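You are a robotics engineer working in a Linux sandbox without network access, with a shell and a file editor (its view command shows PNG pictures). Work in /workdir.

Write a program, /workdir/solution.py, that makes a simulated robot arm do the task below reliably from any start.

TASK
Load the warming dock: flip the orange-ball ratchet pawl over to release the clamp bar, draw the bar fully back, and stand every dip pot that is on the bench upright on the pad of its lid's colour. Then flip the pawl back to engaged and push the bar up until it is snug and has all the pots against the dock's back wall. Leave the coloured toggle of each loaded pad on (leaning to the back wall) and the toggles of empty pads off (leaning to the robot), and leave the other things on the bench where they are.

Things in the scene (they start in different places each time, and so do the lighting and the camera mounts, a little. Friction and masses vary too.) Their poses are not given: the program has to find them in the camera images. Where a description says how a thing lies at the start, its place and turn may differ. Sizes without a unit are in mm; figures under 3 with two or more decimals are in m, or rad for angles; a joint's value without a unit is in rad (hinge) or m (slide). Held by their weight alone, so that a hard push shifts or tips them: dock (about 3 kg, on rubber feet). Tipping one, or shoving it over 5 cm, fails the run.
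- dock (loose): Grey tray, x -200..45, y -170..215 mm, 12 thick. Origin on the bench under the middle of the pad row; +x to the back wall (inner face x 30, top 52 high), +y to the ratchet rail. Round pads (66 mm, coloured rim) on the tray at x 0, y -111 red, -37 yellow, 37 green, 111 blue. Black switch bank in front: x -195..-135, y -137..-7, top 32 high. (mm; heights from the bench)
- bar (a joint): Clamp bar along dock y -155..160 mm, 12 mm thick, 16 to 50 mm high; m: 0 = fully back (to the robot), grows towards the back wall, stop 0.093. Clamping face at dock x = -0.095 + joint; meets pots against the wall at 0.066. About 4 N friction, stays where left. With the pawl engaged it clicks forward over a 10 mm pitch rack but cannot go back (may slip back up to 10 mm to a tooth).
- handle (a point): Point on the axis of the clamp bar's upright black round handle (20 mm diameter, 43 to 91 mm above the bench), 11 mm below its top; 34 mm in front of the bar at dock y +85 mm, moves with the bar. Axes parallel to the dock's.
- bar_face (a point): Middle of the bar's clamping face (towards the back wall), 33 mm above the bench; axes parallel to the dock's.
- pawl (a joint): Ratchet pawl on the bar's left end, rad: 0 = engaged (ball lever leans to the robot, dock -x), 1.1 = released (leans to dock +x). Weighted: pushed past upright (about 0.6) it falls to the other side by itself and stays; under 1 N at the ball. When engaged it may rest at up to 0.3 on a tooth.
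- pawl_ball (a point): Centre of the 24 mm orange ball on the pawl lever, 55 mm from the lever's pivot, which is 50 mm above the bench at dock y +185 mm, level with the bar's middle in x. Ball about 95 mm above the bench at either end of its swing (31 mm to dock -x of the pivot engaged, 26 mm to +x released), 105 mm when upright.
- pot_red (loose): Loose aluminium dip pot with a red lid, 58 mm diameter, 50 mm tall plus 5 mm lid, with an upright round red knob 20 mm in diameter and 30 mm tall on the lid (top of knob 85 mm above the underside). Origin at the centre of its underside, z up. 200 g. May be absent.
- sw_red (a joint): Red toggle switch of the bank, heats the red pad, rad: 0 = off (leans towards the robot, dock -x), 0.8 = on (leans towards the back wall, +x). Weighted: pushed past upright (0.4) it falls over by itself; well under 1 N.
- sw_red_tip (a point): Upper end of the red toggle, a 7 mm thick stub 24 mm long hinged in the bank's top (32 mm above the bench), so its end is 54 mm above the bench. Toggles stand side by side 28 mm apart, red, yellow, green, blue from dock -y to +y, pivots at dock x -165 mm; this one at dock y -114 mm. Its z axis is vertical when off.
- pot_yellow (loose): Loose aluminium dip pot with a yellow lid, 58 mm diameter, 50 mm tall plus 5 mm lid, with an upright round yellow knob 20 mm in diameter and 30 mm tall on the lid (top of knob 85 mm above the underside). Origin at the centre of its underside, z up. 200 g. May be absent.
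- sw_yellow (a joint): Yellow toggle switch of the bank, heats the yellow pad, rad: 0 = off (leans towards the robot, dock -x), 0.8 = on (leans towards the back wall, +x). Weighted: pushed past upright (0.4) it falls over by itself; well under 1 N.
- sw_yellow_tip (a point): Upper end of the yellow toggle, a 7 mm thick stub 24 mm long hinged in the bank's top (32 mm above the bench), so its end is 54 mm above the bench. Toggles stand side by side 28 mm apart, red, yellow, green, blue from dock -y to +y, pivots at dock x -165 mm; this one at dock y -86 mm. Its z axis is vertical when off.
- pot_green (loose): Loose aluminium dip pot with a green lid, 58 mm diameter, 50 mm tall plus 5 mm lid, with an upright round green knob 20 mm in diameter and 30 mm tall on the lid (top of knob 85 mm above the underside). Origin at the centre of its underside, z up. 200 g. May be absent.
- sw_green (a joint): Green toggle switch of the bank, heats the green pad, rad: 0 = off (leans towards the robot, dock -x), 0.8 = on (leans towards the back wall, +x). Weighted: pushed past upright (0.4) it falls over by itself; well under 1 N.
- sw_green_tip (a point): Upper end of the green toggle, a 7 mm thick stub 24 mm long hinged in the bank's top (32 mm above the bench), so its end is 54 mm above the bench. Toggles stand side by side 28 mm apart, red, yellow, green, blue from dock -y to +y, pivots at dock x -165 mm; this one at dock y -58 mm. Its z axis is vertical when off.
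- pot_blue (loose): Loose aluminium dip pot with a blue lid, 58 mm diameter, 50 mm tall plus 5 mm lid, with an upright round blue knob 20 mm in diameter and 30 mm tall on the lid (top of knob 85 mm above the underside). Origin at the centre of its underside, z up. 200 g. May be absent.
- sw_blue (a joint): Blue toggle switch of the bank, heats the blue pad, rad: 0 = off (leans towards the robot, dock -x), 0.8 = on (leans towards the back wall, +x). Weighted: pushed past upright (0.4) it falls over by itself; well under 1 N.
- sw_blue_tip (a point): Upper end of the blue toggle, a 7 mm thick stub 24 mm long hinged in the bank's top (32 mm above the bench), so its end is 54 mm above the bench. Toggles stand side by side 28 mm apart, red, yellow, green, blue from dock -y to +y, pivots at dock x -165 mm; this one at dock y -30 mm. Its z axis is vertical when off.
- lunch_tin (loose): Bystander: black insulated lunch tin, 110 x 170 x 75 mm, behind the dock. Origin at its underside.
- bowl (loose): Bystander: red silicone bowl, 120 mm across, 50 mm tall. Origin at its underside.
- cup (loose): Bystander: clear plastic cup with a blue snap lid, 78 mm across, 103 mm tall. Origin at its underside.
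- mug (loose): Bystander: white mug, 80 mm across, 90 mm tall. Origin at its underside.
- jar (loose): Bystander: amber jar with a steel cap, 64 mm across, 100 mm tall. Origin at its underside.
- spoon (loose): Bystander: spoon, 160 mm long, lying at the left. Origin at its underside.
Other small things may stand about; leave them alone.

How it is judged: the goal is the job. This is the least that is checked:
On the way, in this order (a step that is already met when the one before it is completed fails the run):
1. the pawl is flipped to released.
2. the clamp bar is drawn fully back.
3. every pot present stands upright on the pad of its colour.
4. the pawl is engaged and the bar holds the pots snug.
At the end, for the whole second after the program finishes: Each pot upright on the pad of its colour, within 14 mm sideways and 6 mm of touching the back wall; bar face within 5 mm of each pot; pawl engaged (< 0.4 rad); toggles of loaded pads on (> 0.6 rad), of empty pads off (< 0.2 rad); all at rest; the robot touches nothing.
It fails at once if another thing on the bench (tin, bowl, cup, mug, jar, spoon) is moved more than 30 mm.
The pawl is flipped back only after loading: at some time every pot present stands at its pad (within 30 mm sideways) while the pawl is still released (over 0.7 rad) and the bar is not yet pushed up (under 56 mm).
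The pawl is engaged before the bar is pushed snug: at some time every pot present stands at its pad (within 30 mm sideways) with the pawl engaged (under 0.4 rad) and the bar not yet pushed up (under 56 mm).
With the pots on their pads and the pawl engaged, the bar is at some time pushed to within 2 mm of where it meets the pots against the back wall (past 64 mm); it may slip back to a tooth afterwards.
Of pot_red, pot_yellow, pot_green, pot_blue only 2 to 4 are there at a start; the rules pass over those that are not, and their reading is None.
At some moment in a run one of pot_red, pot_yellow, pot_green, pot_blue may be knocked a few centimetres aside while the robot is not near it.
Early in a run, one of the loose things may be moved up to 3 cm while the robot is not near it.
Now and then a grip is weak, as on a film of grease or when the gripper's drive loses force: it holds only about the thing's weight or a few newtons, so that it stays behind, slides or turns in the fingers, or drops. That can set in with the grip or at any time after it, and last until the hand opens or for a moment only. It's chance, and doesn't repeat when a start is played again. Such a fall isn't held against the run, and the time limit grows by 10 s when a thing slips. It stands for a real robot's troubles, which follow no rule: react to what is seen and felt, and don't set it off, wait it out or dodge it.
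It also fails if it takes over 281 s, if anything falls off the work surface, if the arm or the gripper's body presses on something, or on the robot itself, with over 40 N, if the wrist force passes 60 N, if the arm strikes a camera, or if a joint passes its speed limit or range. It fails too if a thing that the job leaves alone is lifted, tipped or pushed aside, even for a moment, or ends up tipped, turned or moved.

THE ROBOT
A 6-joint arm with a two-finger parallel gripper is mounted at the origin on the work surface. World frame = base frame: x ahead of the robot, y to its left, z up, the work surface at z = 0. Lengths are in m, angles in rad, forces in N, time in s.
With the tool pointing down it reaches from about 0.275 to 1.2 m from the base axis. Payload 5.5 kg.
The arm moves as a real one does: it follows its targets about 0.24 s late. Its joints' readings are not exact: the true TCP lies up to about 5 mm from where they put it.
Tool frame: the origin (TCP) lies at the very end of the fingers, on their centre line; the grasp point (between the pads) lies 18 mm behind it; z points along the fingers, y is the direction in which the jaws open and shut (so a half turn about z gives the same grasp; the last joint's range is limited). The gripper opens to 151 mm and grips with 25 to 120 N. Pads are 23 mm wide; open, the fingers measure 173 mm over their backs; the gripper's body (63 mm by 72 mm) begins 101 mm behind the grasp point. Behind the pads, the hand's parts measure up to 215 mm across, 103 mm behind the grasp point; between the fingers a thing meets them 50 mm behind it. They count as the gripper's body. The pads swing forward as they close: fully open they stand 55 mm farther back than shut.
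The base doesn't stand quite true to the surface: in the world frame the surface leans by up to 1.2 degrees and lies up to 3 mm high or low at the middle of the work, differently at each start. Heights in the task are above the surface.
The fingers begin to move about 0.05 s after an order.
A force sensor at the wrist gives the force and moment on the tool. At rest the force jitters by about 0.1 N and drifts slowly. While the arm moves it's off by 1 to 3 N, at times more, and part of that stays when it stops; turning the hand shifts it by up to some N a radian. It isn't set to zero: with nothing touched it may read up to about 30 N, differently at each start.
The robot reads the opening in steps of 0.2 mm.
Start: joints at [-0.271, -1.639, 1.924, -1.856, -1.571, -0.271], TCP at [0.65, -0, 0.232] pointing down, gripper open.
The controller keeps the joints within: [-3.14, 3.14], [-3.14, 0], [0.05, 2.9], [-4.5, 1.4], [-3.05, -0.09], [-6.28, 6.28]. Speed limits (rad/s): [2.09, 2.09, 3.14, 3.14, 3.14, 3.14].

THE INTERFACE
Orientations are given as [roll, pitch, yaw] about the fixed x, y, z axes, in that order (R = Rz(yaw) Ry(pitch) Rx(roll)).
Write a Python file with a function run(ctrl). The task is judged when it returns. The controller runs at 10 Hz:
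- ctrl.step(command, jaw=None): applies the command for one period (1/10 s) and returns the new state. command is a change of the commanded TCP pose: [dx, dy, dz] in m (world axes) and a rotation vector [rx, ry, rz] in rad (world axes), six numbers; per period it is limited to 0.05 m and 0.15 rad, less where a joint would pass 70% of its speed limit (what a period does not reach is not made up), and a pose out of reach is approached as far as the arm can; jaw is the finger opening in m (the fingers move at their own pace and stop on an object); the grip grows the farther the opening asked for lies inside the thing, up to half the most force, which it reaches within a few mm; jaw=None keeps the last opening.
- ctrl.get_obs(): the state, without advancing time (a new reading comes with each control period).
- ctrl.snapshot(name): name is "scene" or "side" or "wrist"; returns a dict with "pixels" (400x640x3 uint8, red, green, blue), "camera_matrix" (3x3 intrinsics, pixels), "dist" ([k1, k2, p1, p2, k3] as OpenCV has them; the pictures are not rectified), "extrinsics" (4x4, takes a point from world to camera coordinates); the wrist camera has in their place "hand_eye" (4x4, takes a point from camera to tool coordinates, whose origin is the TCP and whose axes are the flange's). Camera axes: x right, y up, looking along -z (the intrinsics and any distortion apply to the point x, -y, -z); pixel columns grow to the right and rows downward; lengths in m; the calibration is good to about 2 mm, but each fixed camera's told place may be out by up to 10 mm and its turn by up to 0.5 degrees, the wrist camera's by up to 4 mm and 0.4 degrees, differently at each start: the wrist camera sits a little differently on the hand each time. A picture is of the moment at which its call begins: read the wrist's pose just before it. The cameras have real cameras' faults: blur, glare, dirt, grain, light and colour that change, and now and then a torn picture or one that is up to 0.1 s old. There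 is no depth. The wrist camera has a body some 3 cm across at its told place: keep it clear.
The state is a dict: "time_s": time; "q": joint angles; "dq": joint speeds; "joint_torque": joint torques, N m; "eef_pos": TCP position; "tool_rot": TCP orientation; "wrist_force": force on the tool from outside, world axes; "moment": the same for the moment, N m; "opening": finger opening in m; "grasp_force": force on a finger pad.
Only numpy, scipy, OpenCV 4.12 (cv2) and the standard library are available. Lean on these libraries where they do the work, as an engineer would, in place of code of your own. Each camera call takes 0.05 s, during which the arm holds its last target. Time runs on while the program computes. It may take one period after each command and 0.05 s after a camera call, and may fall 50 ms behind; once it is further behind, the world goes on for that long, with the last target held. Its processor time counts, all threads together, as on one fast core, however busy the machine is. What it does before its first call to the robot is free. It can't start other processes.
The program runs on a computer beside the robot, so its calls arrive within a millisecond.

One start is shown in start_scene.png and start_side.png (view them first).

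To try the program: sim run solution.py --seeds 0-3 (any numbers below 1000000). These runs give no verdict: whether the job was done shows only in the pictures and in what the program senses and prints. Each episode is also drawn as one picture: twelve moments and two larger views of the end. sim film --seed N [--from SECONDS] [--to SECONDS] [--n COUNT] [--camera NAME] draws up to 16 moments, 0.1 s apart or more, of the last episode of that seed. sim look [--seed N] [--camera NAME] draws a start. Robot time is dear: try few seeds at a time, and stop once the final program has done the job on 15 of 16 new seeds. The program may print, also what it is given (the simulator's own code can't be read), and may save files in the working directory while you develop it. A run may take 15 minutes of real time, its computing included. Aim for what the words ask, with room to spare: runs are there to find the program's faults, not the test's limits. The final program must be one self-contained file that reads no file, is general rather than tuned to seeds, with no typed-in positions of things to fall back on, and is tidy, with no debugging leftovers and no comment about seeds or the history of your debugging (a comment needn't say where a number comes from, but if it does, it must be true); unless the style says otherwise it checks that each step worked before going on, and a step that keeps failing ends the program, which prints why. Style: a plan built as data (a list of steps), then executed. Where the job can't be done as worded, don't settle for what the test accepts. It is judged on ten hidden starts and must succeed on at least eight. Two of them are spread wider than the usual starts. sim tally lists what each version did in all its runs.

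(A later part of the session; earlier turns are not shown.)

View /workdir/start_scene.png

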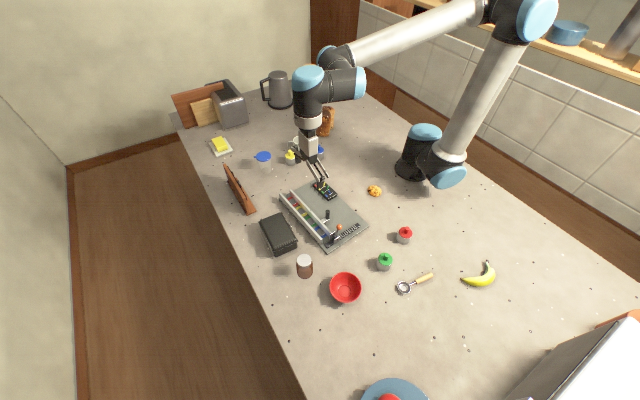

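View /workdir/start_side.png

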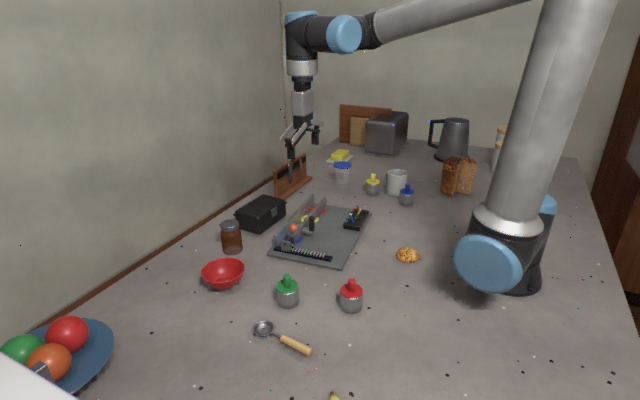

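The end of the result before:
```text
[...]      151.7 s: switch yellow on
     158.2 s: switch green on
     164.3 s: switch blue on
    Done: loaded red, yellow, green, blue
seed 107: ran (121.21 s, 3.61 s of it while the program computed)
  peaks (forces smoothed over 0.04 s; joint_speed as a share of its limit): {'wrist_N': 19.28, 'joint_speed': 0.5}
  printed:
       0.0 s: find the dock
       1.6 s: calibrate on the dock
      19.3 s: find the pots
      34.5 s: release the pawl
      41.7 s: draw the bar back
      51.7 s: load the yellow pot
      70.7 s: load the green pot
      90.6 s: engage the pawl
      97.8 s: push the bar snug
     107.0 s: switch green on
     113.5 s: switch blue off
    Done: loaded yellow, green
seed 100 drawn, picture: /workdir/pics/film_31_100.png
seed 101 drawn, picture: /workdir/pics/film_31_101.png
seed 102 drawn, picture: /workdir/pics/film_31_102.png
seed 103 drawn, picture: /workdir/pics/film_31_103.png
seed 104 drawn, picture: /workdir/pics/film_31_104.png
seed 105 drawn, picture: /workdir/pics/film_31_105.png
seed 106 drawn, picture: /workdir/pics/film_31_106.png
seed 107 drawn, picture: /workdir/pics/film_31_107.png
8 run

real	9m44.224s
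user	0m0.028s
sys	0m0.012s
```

```bash
cd /workdir; cat > ends.py <<'E'
import cv2,numpy as np,sys
R=[]
for f in sys.argv[1:]:
    I=cv2.imread(f); z=lambda a:cv2.resize(a,(420,300),interpolation=cv2.INTER_CUBIC)
    r=np.hstack([z(I[45:165,80:248]),z(I[495:615,980:1148]),I[675:975,60:540],cv2.resize(I[775:1125,600:1150],(470,300))]); cv2.putText(r,f[-7:-4],(5,25),0,.8,(0,255,255),2); R.append(r)
cv2.imwrite('m.png',np.vstack(R[:4])); len(R)>4 and cv2.imwrite('m2.png',np.vstack(R[4:]))
E
python3 ends.py pics/film_31_10?.png
```

View /workdir/m.png

View /workdir/m2.png

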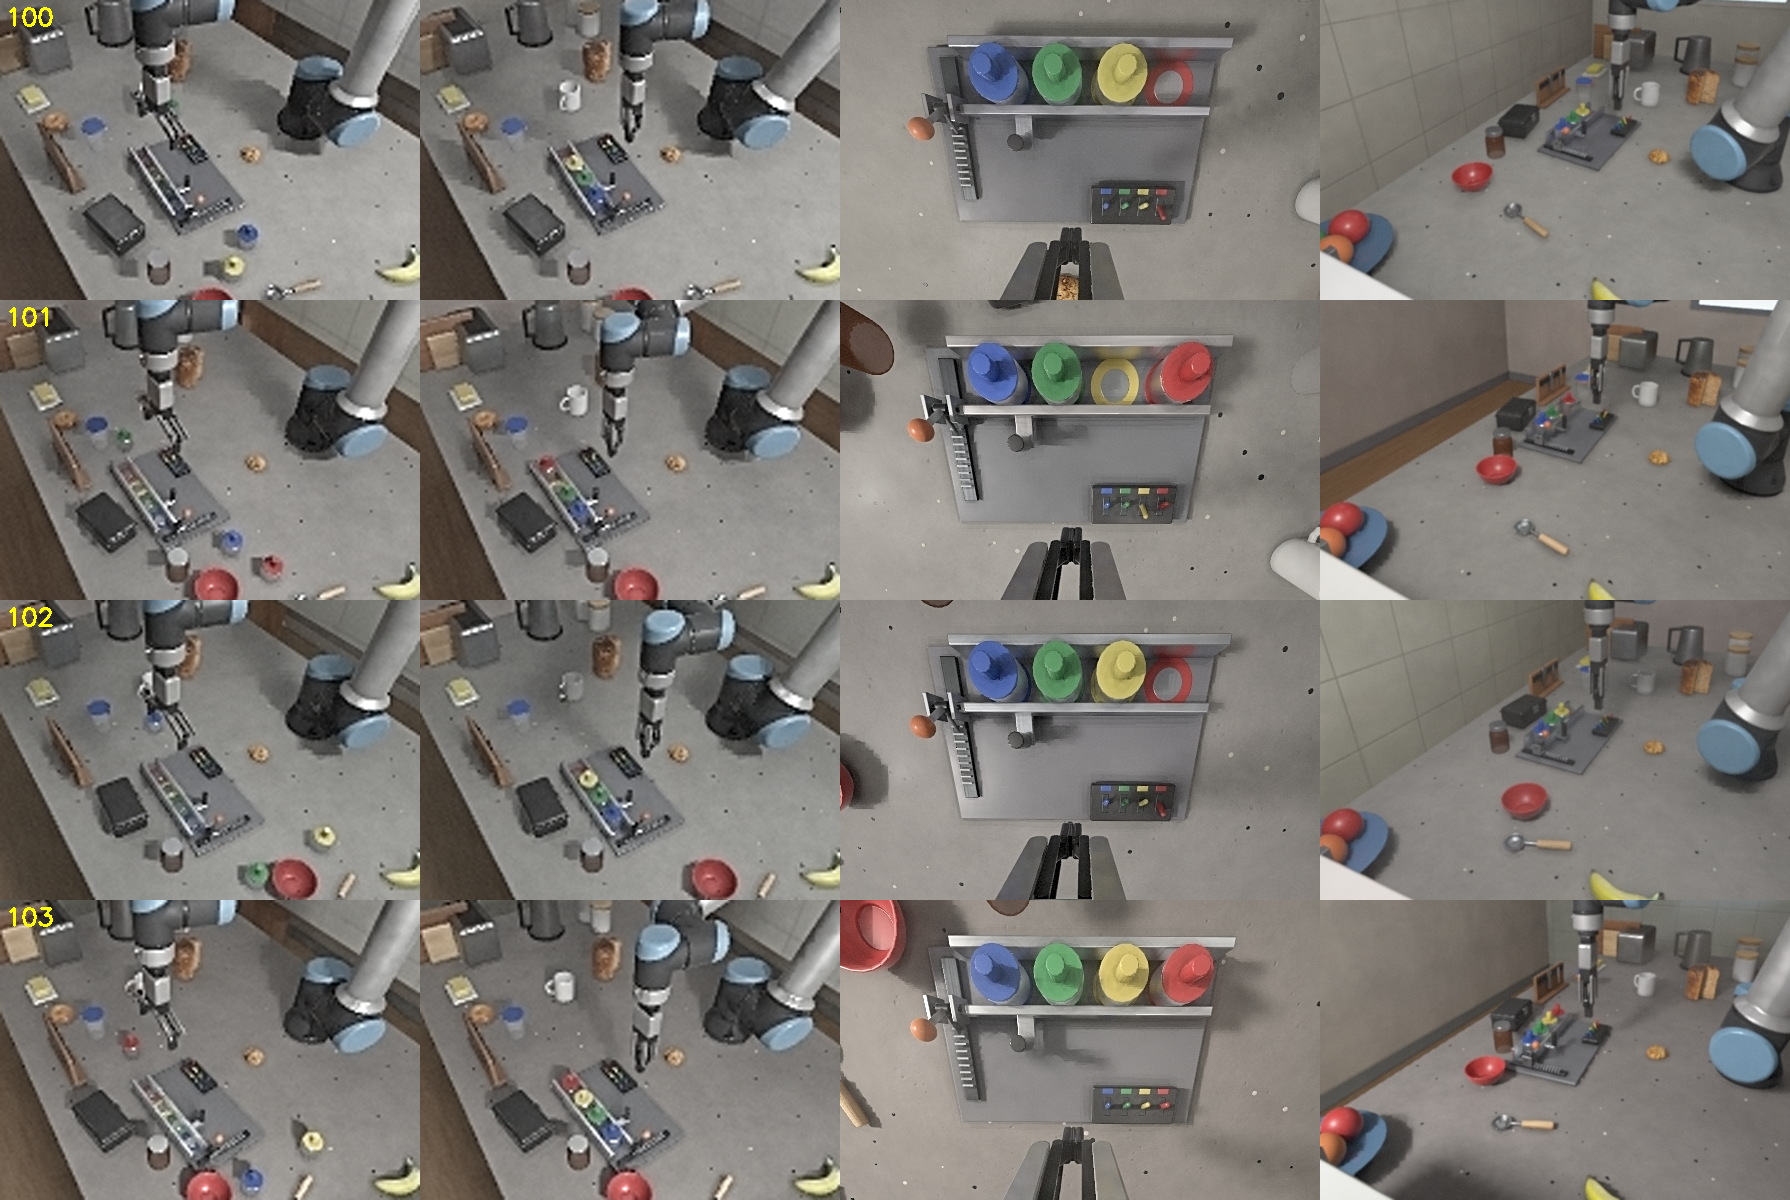

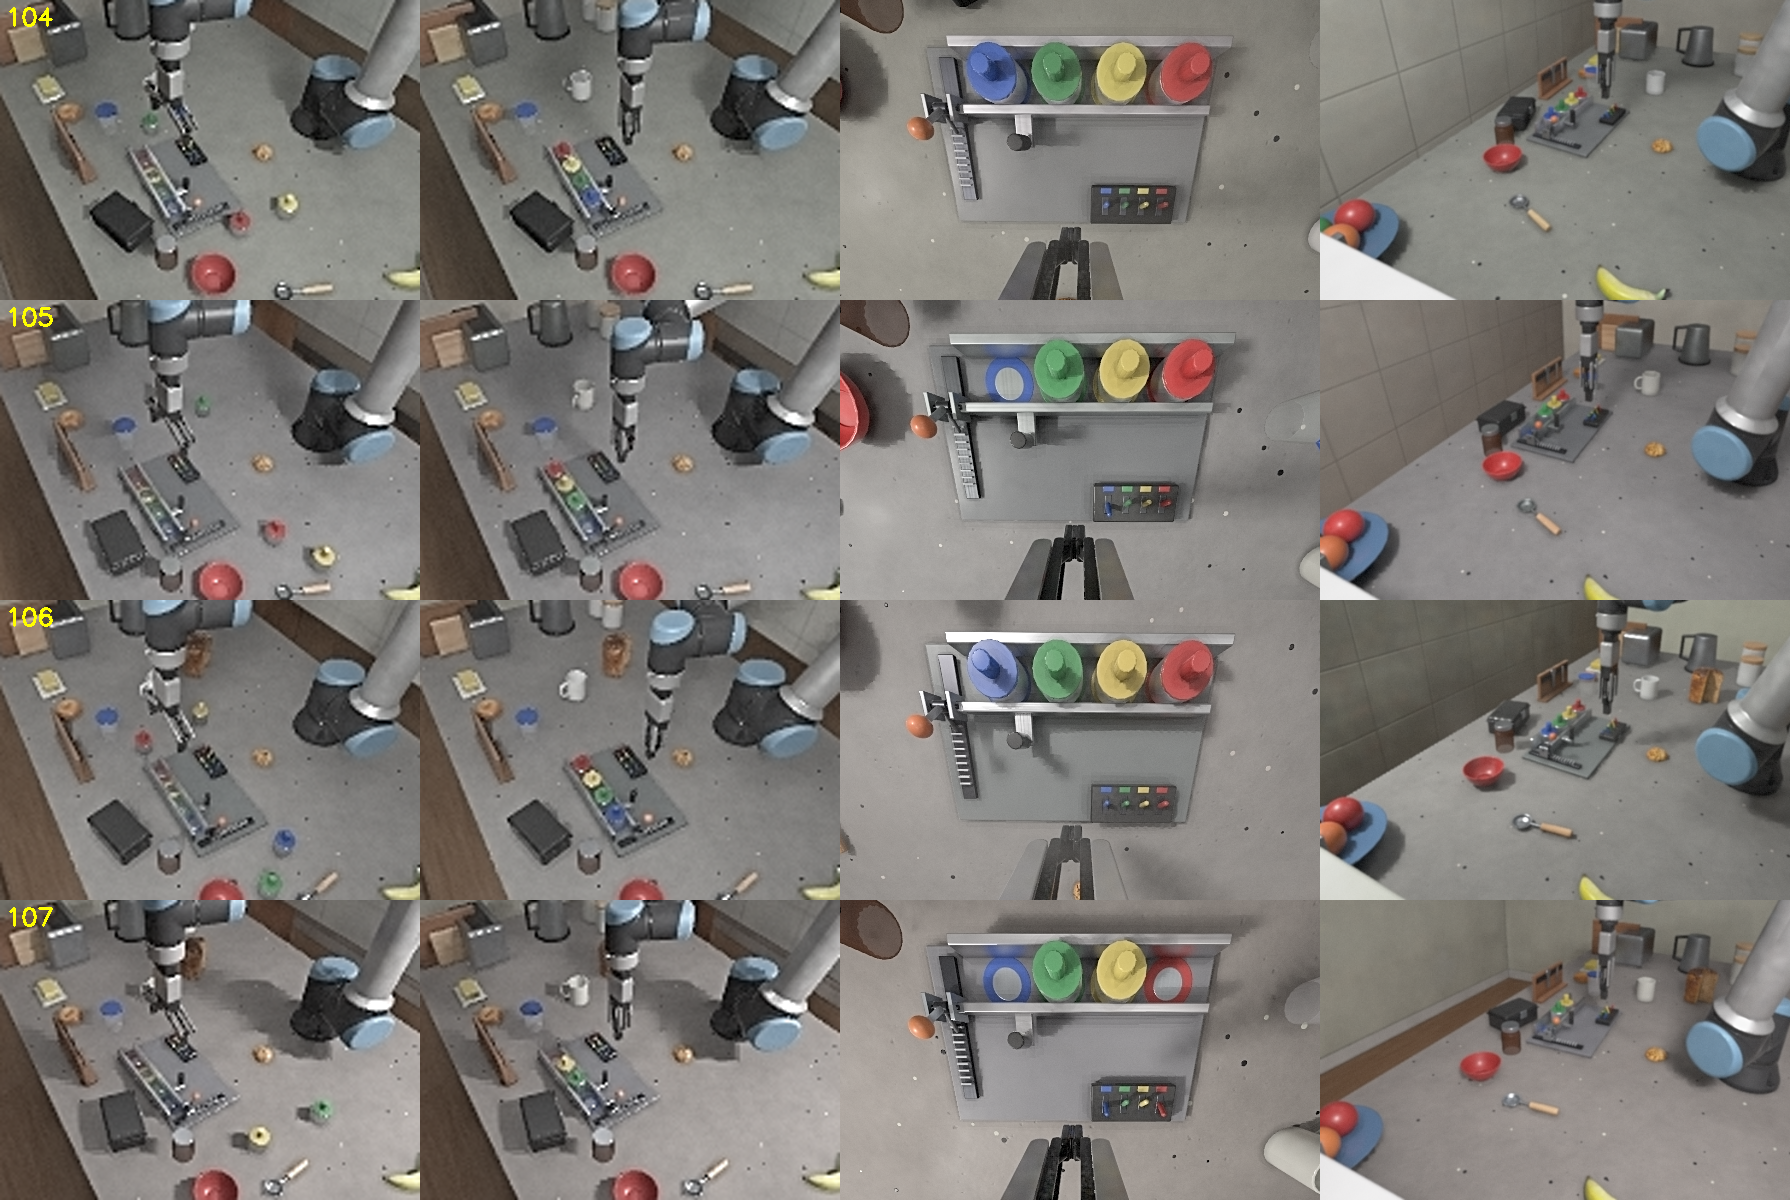

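```bash
cd /workdir; sim run solution.py --seeds 108-115 | grep -vE "s: (find the dock|draw|engage|push)"; python3 ends.py $(ls pics/film_*_10[89].png pics/film_*_11[0-5].png); sim tally | tail -20
```

View /workdir/m.png

View /workdir/m2.png

```text
seed 108: ran (133.87 s, 5.12 s of it while the program computed)
  peaks (forces smoothed over 0.04 s; joint_speed as a share of its limit): {'wrist_N': 18.94, 'joint_speed': 0.51}
  printed:
       1.6 s: calibrate on the dock
      19.0 s: find the pots
      35.1 s: release the pawl
      52.2 s: load the red pot
      71.4 s: load the yellow pot
      82.1 s: setback: the grip on the pot is weak
      84.3 s: load the yellow pot
     119.2 s: switch red on
     126.0 s: switch blue off
    Done: loaded red, yellow
seed 109: ran (151.92 s, 2.97 s of it while the program computed)
  peaks (forces smoothed over 0.04 s; joint_speed as a share of its limit): {'wrist_N': 24.69, 'joint_speed': 0.51}
  printed:
       1.6 s: calibrate on the dock
      19.8 s: find the pots
      35.1 s: release the pawl
      52.0 s: load the red pot
      70.9 s: load the yellow pot
      90.6 s: load the green pot
     109.0 s: load the blue pot
     143.7 s: switch red on
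    Done: loaded red, yellow, green, blue
seed 110: ran (126.02 s, 2.27 s of it while the program computed)
  peaks (forces smoothed over 0.04 s; joint_speed as a share of its limit): {'wrist_N': 20.71, 'joint_speed': 0.5}
  printed:
       1.6 s: calibrate on the dock
      19.7 s: find the pots
      34.6 s: release the pawl
      51.6 s: load the red pot
      70.4 s: load the blue pot
     105.3 s: switch red on
     112.0 s: switch yellow off
     118.5 s: switch blue on
    Done: loaded red, blue
seed 111: ran (150.98 s, 2.28 s of it while the program computed)
  peaks (forces smoothed over 0.04 s; joint_speed as a share of its limit): {'wrist_N': 22.91, 'joint_speed': 0.51}
  printed:
       1.6 s: calibrate on the dock
      19.9 s: find the pots
      40.8 s: release the pawl
      57.9 s: load the red pot
      76.2 s: load the green pot
      95.2 s: load the blue pot
     130.8 s: switch yellow off
     137.2 s: switch green on
     143.5 s: switch blue on
    Done: loaded red, green, blue
seed 112: ran (166.4 s, 3.9 s of it while the program computed)
  peaks (forces smoothed over 0.04 s; joint_speed as a share of its limit): {'wrist_N': 25.64, 'joint_speed': 0.5}
  printed:
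       1.6 s: calibrate on the dock
      20.0 s: find the pots
      41.8 s: release the pawl
      58.9 s: load the red pot
      79.1 s: load the yellow pot
      98.7 s: load the green pot
     117.1 s: load the blue pot
     152.0 s: switch yellow on
     158.5 s: switch green on
    Done: loaded red, yellow, green, blue
seed 113: ran (137.63 s, 3.78 s of it while the program computed)
  peaks (forces smoothed over 0.04 s; joint_speed as a share of its limit): {'wrist_N': 24.64, 'joint_speed': 0.5}
  printed:
       1.6 s: calibrate on the dock
      19.6 s: find the pots
      45.6 s: release the pawl
      62.7 s: load the yellow pot
      81.0 s: load the green pot
     117.0 s: switch yellow on
     123.5 s: switch green on
     129.8 s: switch blue off
    Done: loaded yellow, green
seed 114: ran (145.15 s, 2.75 s of it while the program computed)
  peaks (forces smoothed over 0.04 s; joint_speed as a share of its limit): {'wrist_N': 21.16, 'joint_speed': 0.5}
  printed:
       1.6 s: calibrate on the dock
      18.9 s: find the pots
      34.4 s: release the pawl
      51.4 s: load the red pot
      70.5 s: load the green pot
      89.5 s: load the blue pot
     124.5 s: switch red on
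     131.2 s: switch yellow off
     137.6 s: switch blue on
    Done: loaded red, green, blue
seed 115: ran (136.36 s, 3.01 s of it while the program computed)
  peaks (forces smoothed over 0.04 s; joint_speed as a share of its limit): {'wrist_N': 19.85, 'joint_speed': 0.5}
  printed:
       1.6 s: calibrate on the dock
      18.2 s: find the pots
      33.6 s: release the pawl
      50.4 s: load the red pot
      68.9 s: load the green pot
      88.1 s: load the blue pot
     122.6 s: switch green on
     128.8 s: switch blue on
    Done: loaded red, green, blue
seed 108 drawn, picture: /workdir/pics/film_39_108.png
seed 109 drawn, picture: /workdir/pics/film_39_109.png
seed 110 drawn, picture: /workdir/pics/film_39_110.png
seed 111 drawn, picture: /workdir/pics/film_39_111.png
seed 112 drawn, picture: /workdir/pics/film_39_112.png
seed 113 drawn, picture: /workdir/pics/film_39_113.png
seed 114 drawn, picture: /workdir/pics/film_39_114.png
seed 115 drawn, picture: /workdir/pics/film_39_115.png
8 run
version 1, e1.py: 1 runs, on seeds 1; peak wrist force 2 N, highest fall 0 mm, largest shift of a thing to be left alone 0 mm
version 2, e2.py: 6 runs, on seeds 2,6-7,14,17-18; peak wrist force 2 N, highest fall 0 mm, largest shift of a thing to be left alone 0 mm
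version 3, e3.py: 1 runs, on seeds 3; peak wrist force 2 N, highest fall 0 mm, largest shift of a thing to be left alone 0 mm
version 4, dev.py: 2 runs, on seeds 1-2; peak wrist force 60 N, highest fall 0 mm, largest shift of a thing to be left alone 0 mm
version 5, dev.py: 1 runs, on seeds 2; peak wrist force 25 N, highest fall 0 mm, largest shift of a thing to be left alone 0 mm
version 6, dev.py: 4 runs, on seeds 6,14,17-18; peak wrist force 29 N, highest fall 0 mm, largest shift of a thing to be left alone 0 mm
version 7, devdrop.py: 4 runs, on seeds 1,3-4,13; peak wrist force 31 N, highest fall 91 mm, largest shift of a thing to be left alone 541 mm
version 8, devdrop.py: 4 runs, on seeds 3,5,7,13; peak wrist force 22 N, highest fall 106 mm, largest shift of a thing to be left alone 0 mm
version 9, solution.py as it stands: 16 runs, on seeds 100-115; peak wrist force 27 N, highest fall 0 mm, largest shift of a thing to be left alone 2 mm
```

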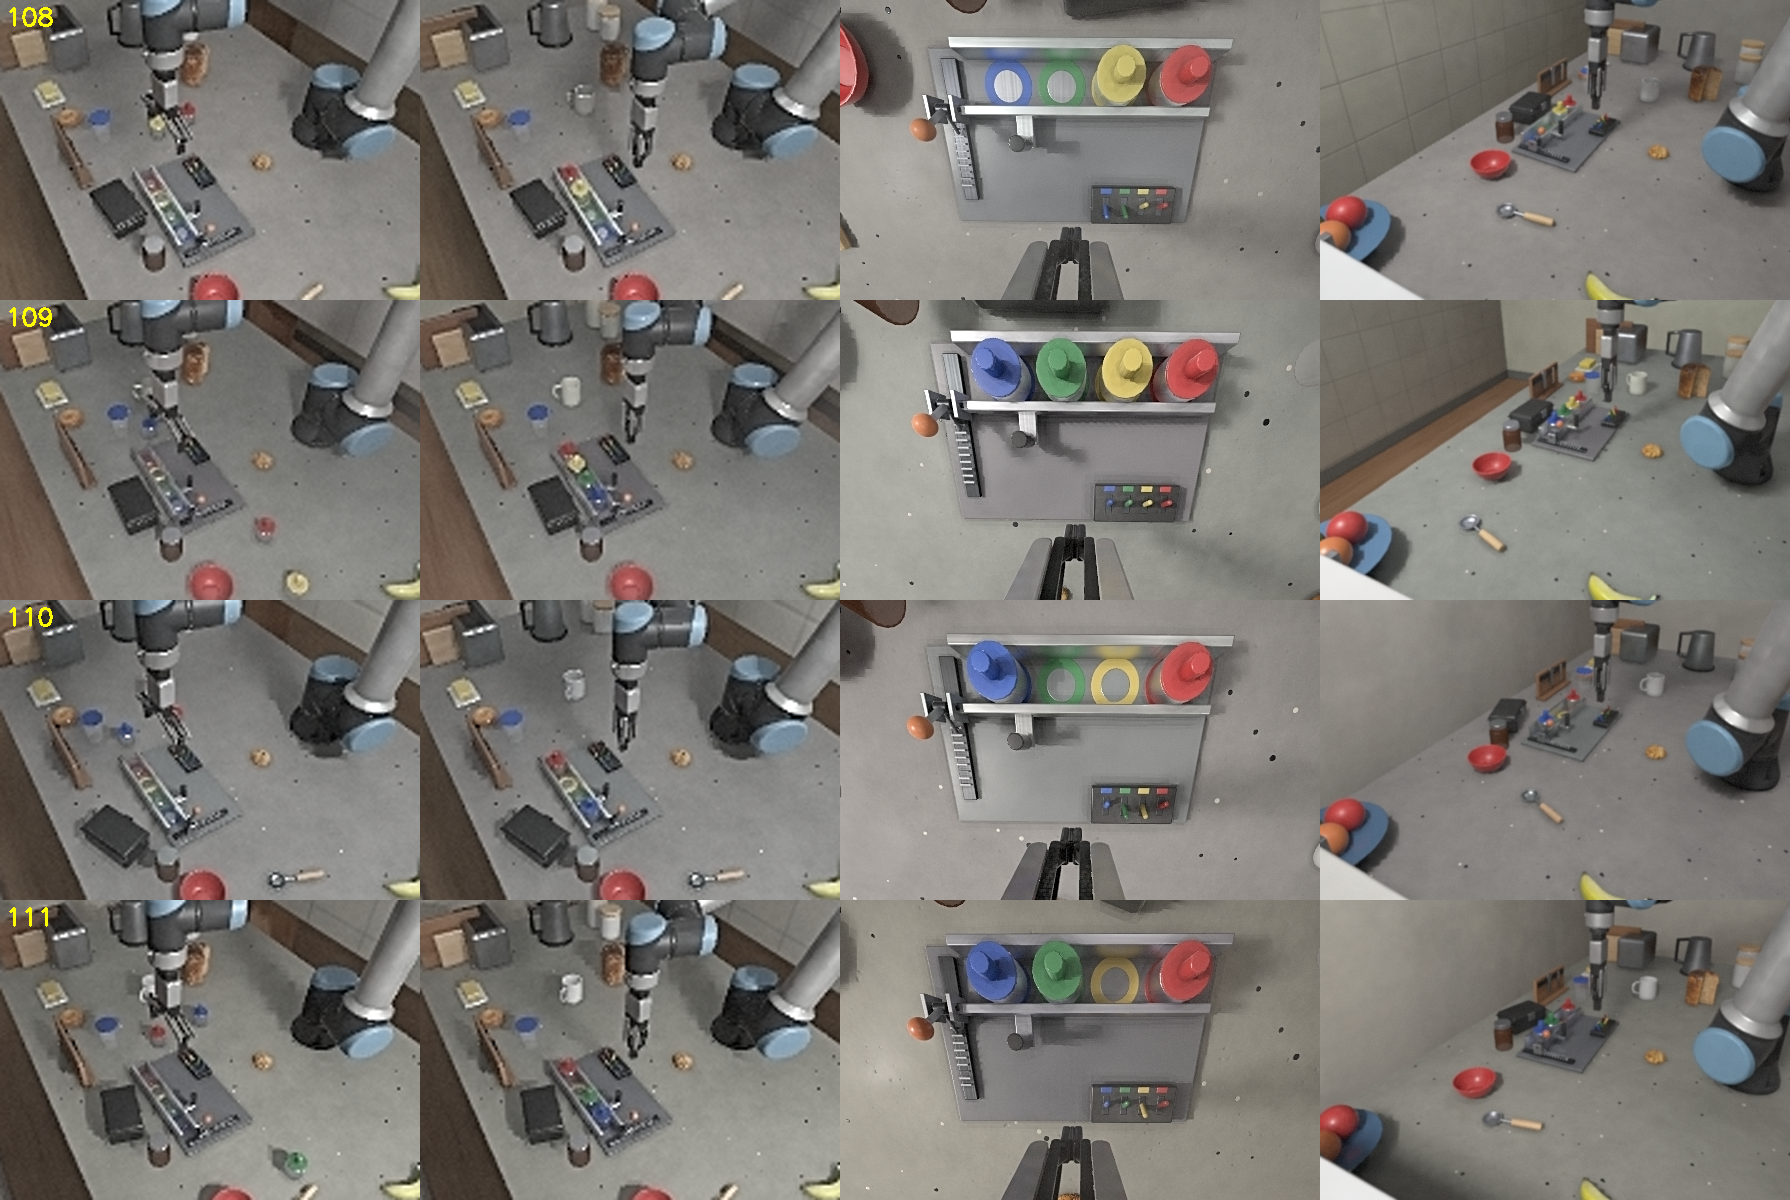

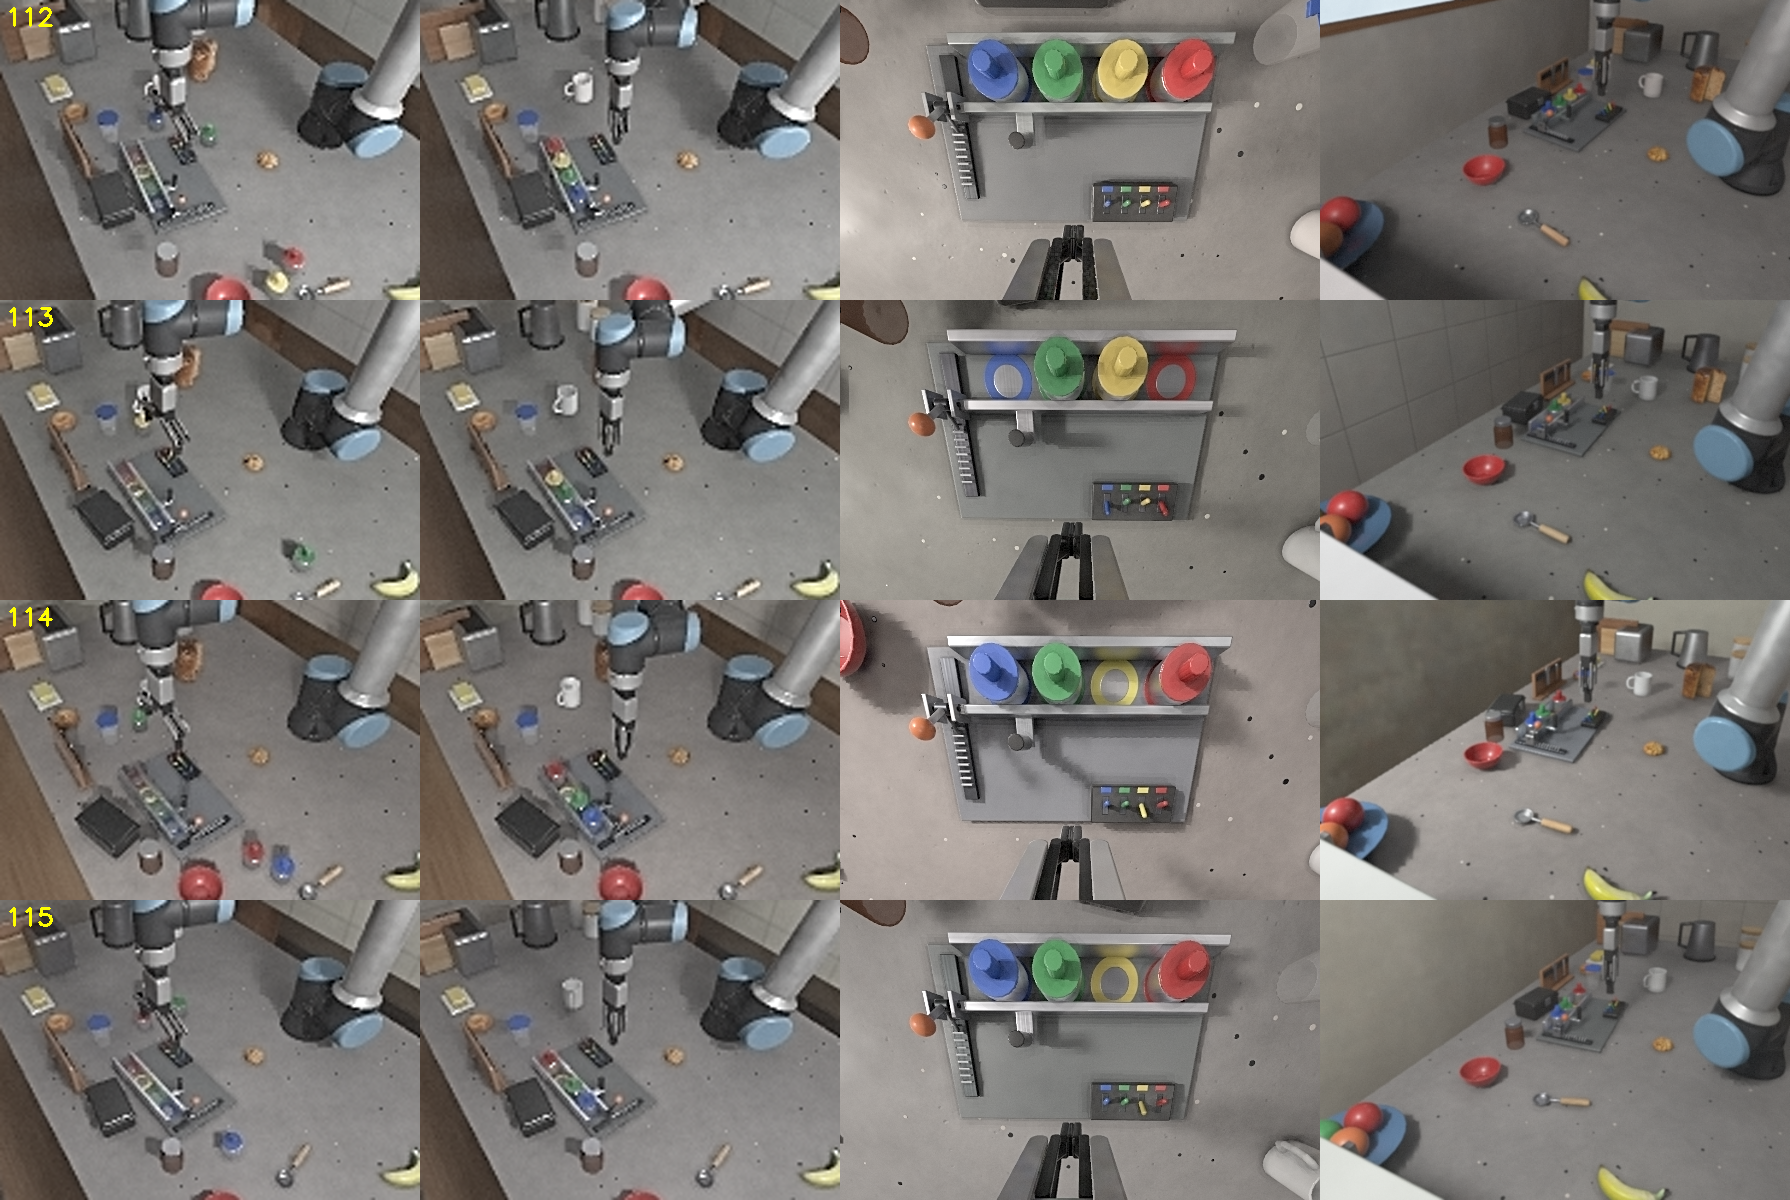

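```bash
cd /workdir; python3 -c "
import cv2,numpy as np
R=[]
for s in (1,3,4,13):
    I=cv2.imread(f'pics/film_19_{s}.png'); t=lambda i:cv2.resize(I[i//4*225+30:i//4*225+200,i%4*300+50:i%4*300+270],None,fx=2,fy=2,interpolation=cv2.INTER_CUBIC)
    R.append(np.hstack([t(0),t(4),t(7),t(11)]))
cv2.imwrite('m.png',np.vstack(R))"; grep -nE "LOG|seed|open\(|pickle|TODO" solution.py; grep -nE "^(import|from)" solution.py
```

View /workdir/m.png

```text
2:from collections import Counter, namedtuple
3:from itertools import product
5:import cv2
6:import numpy as np
7:from scipy.ndimage import map_coordinates
8:from scipy.optimize import least_squares
9:from scipy.spatial.transform import Rotation
```

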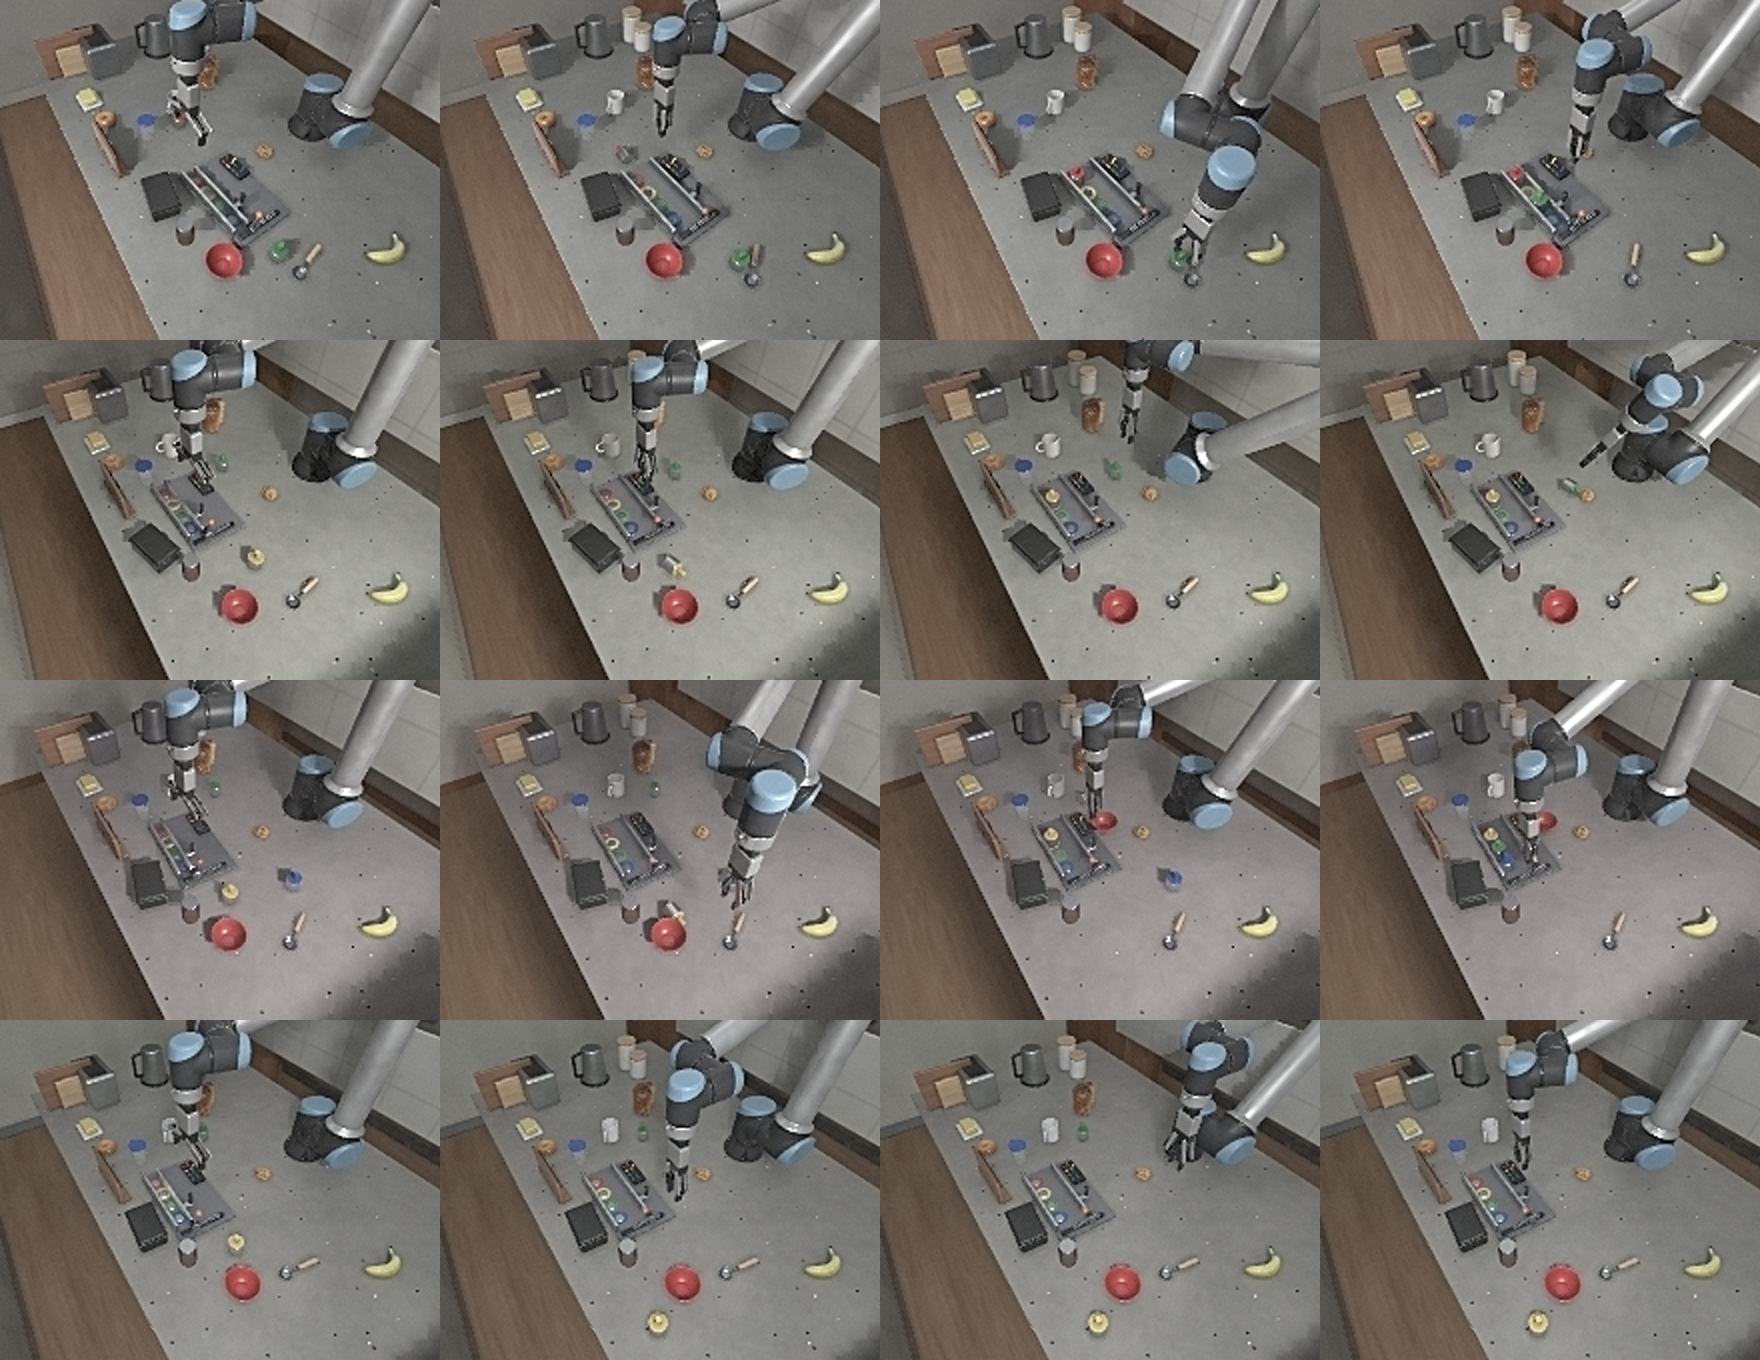

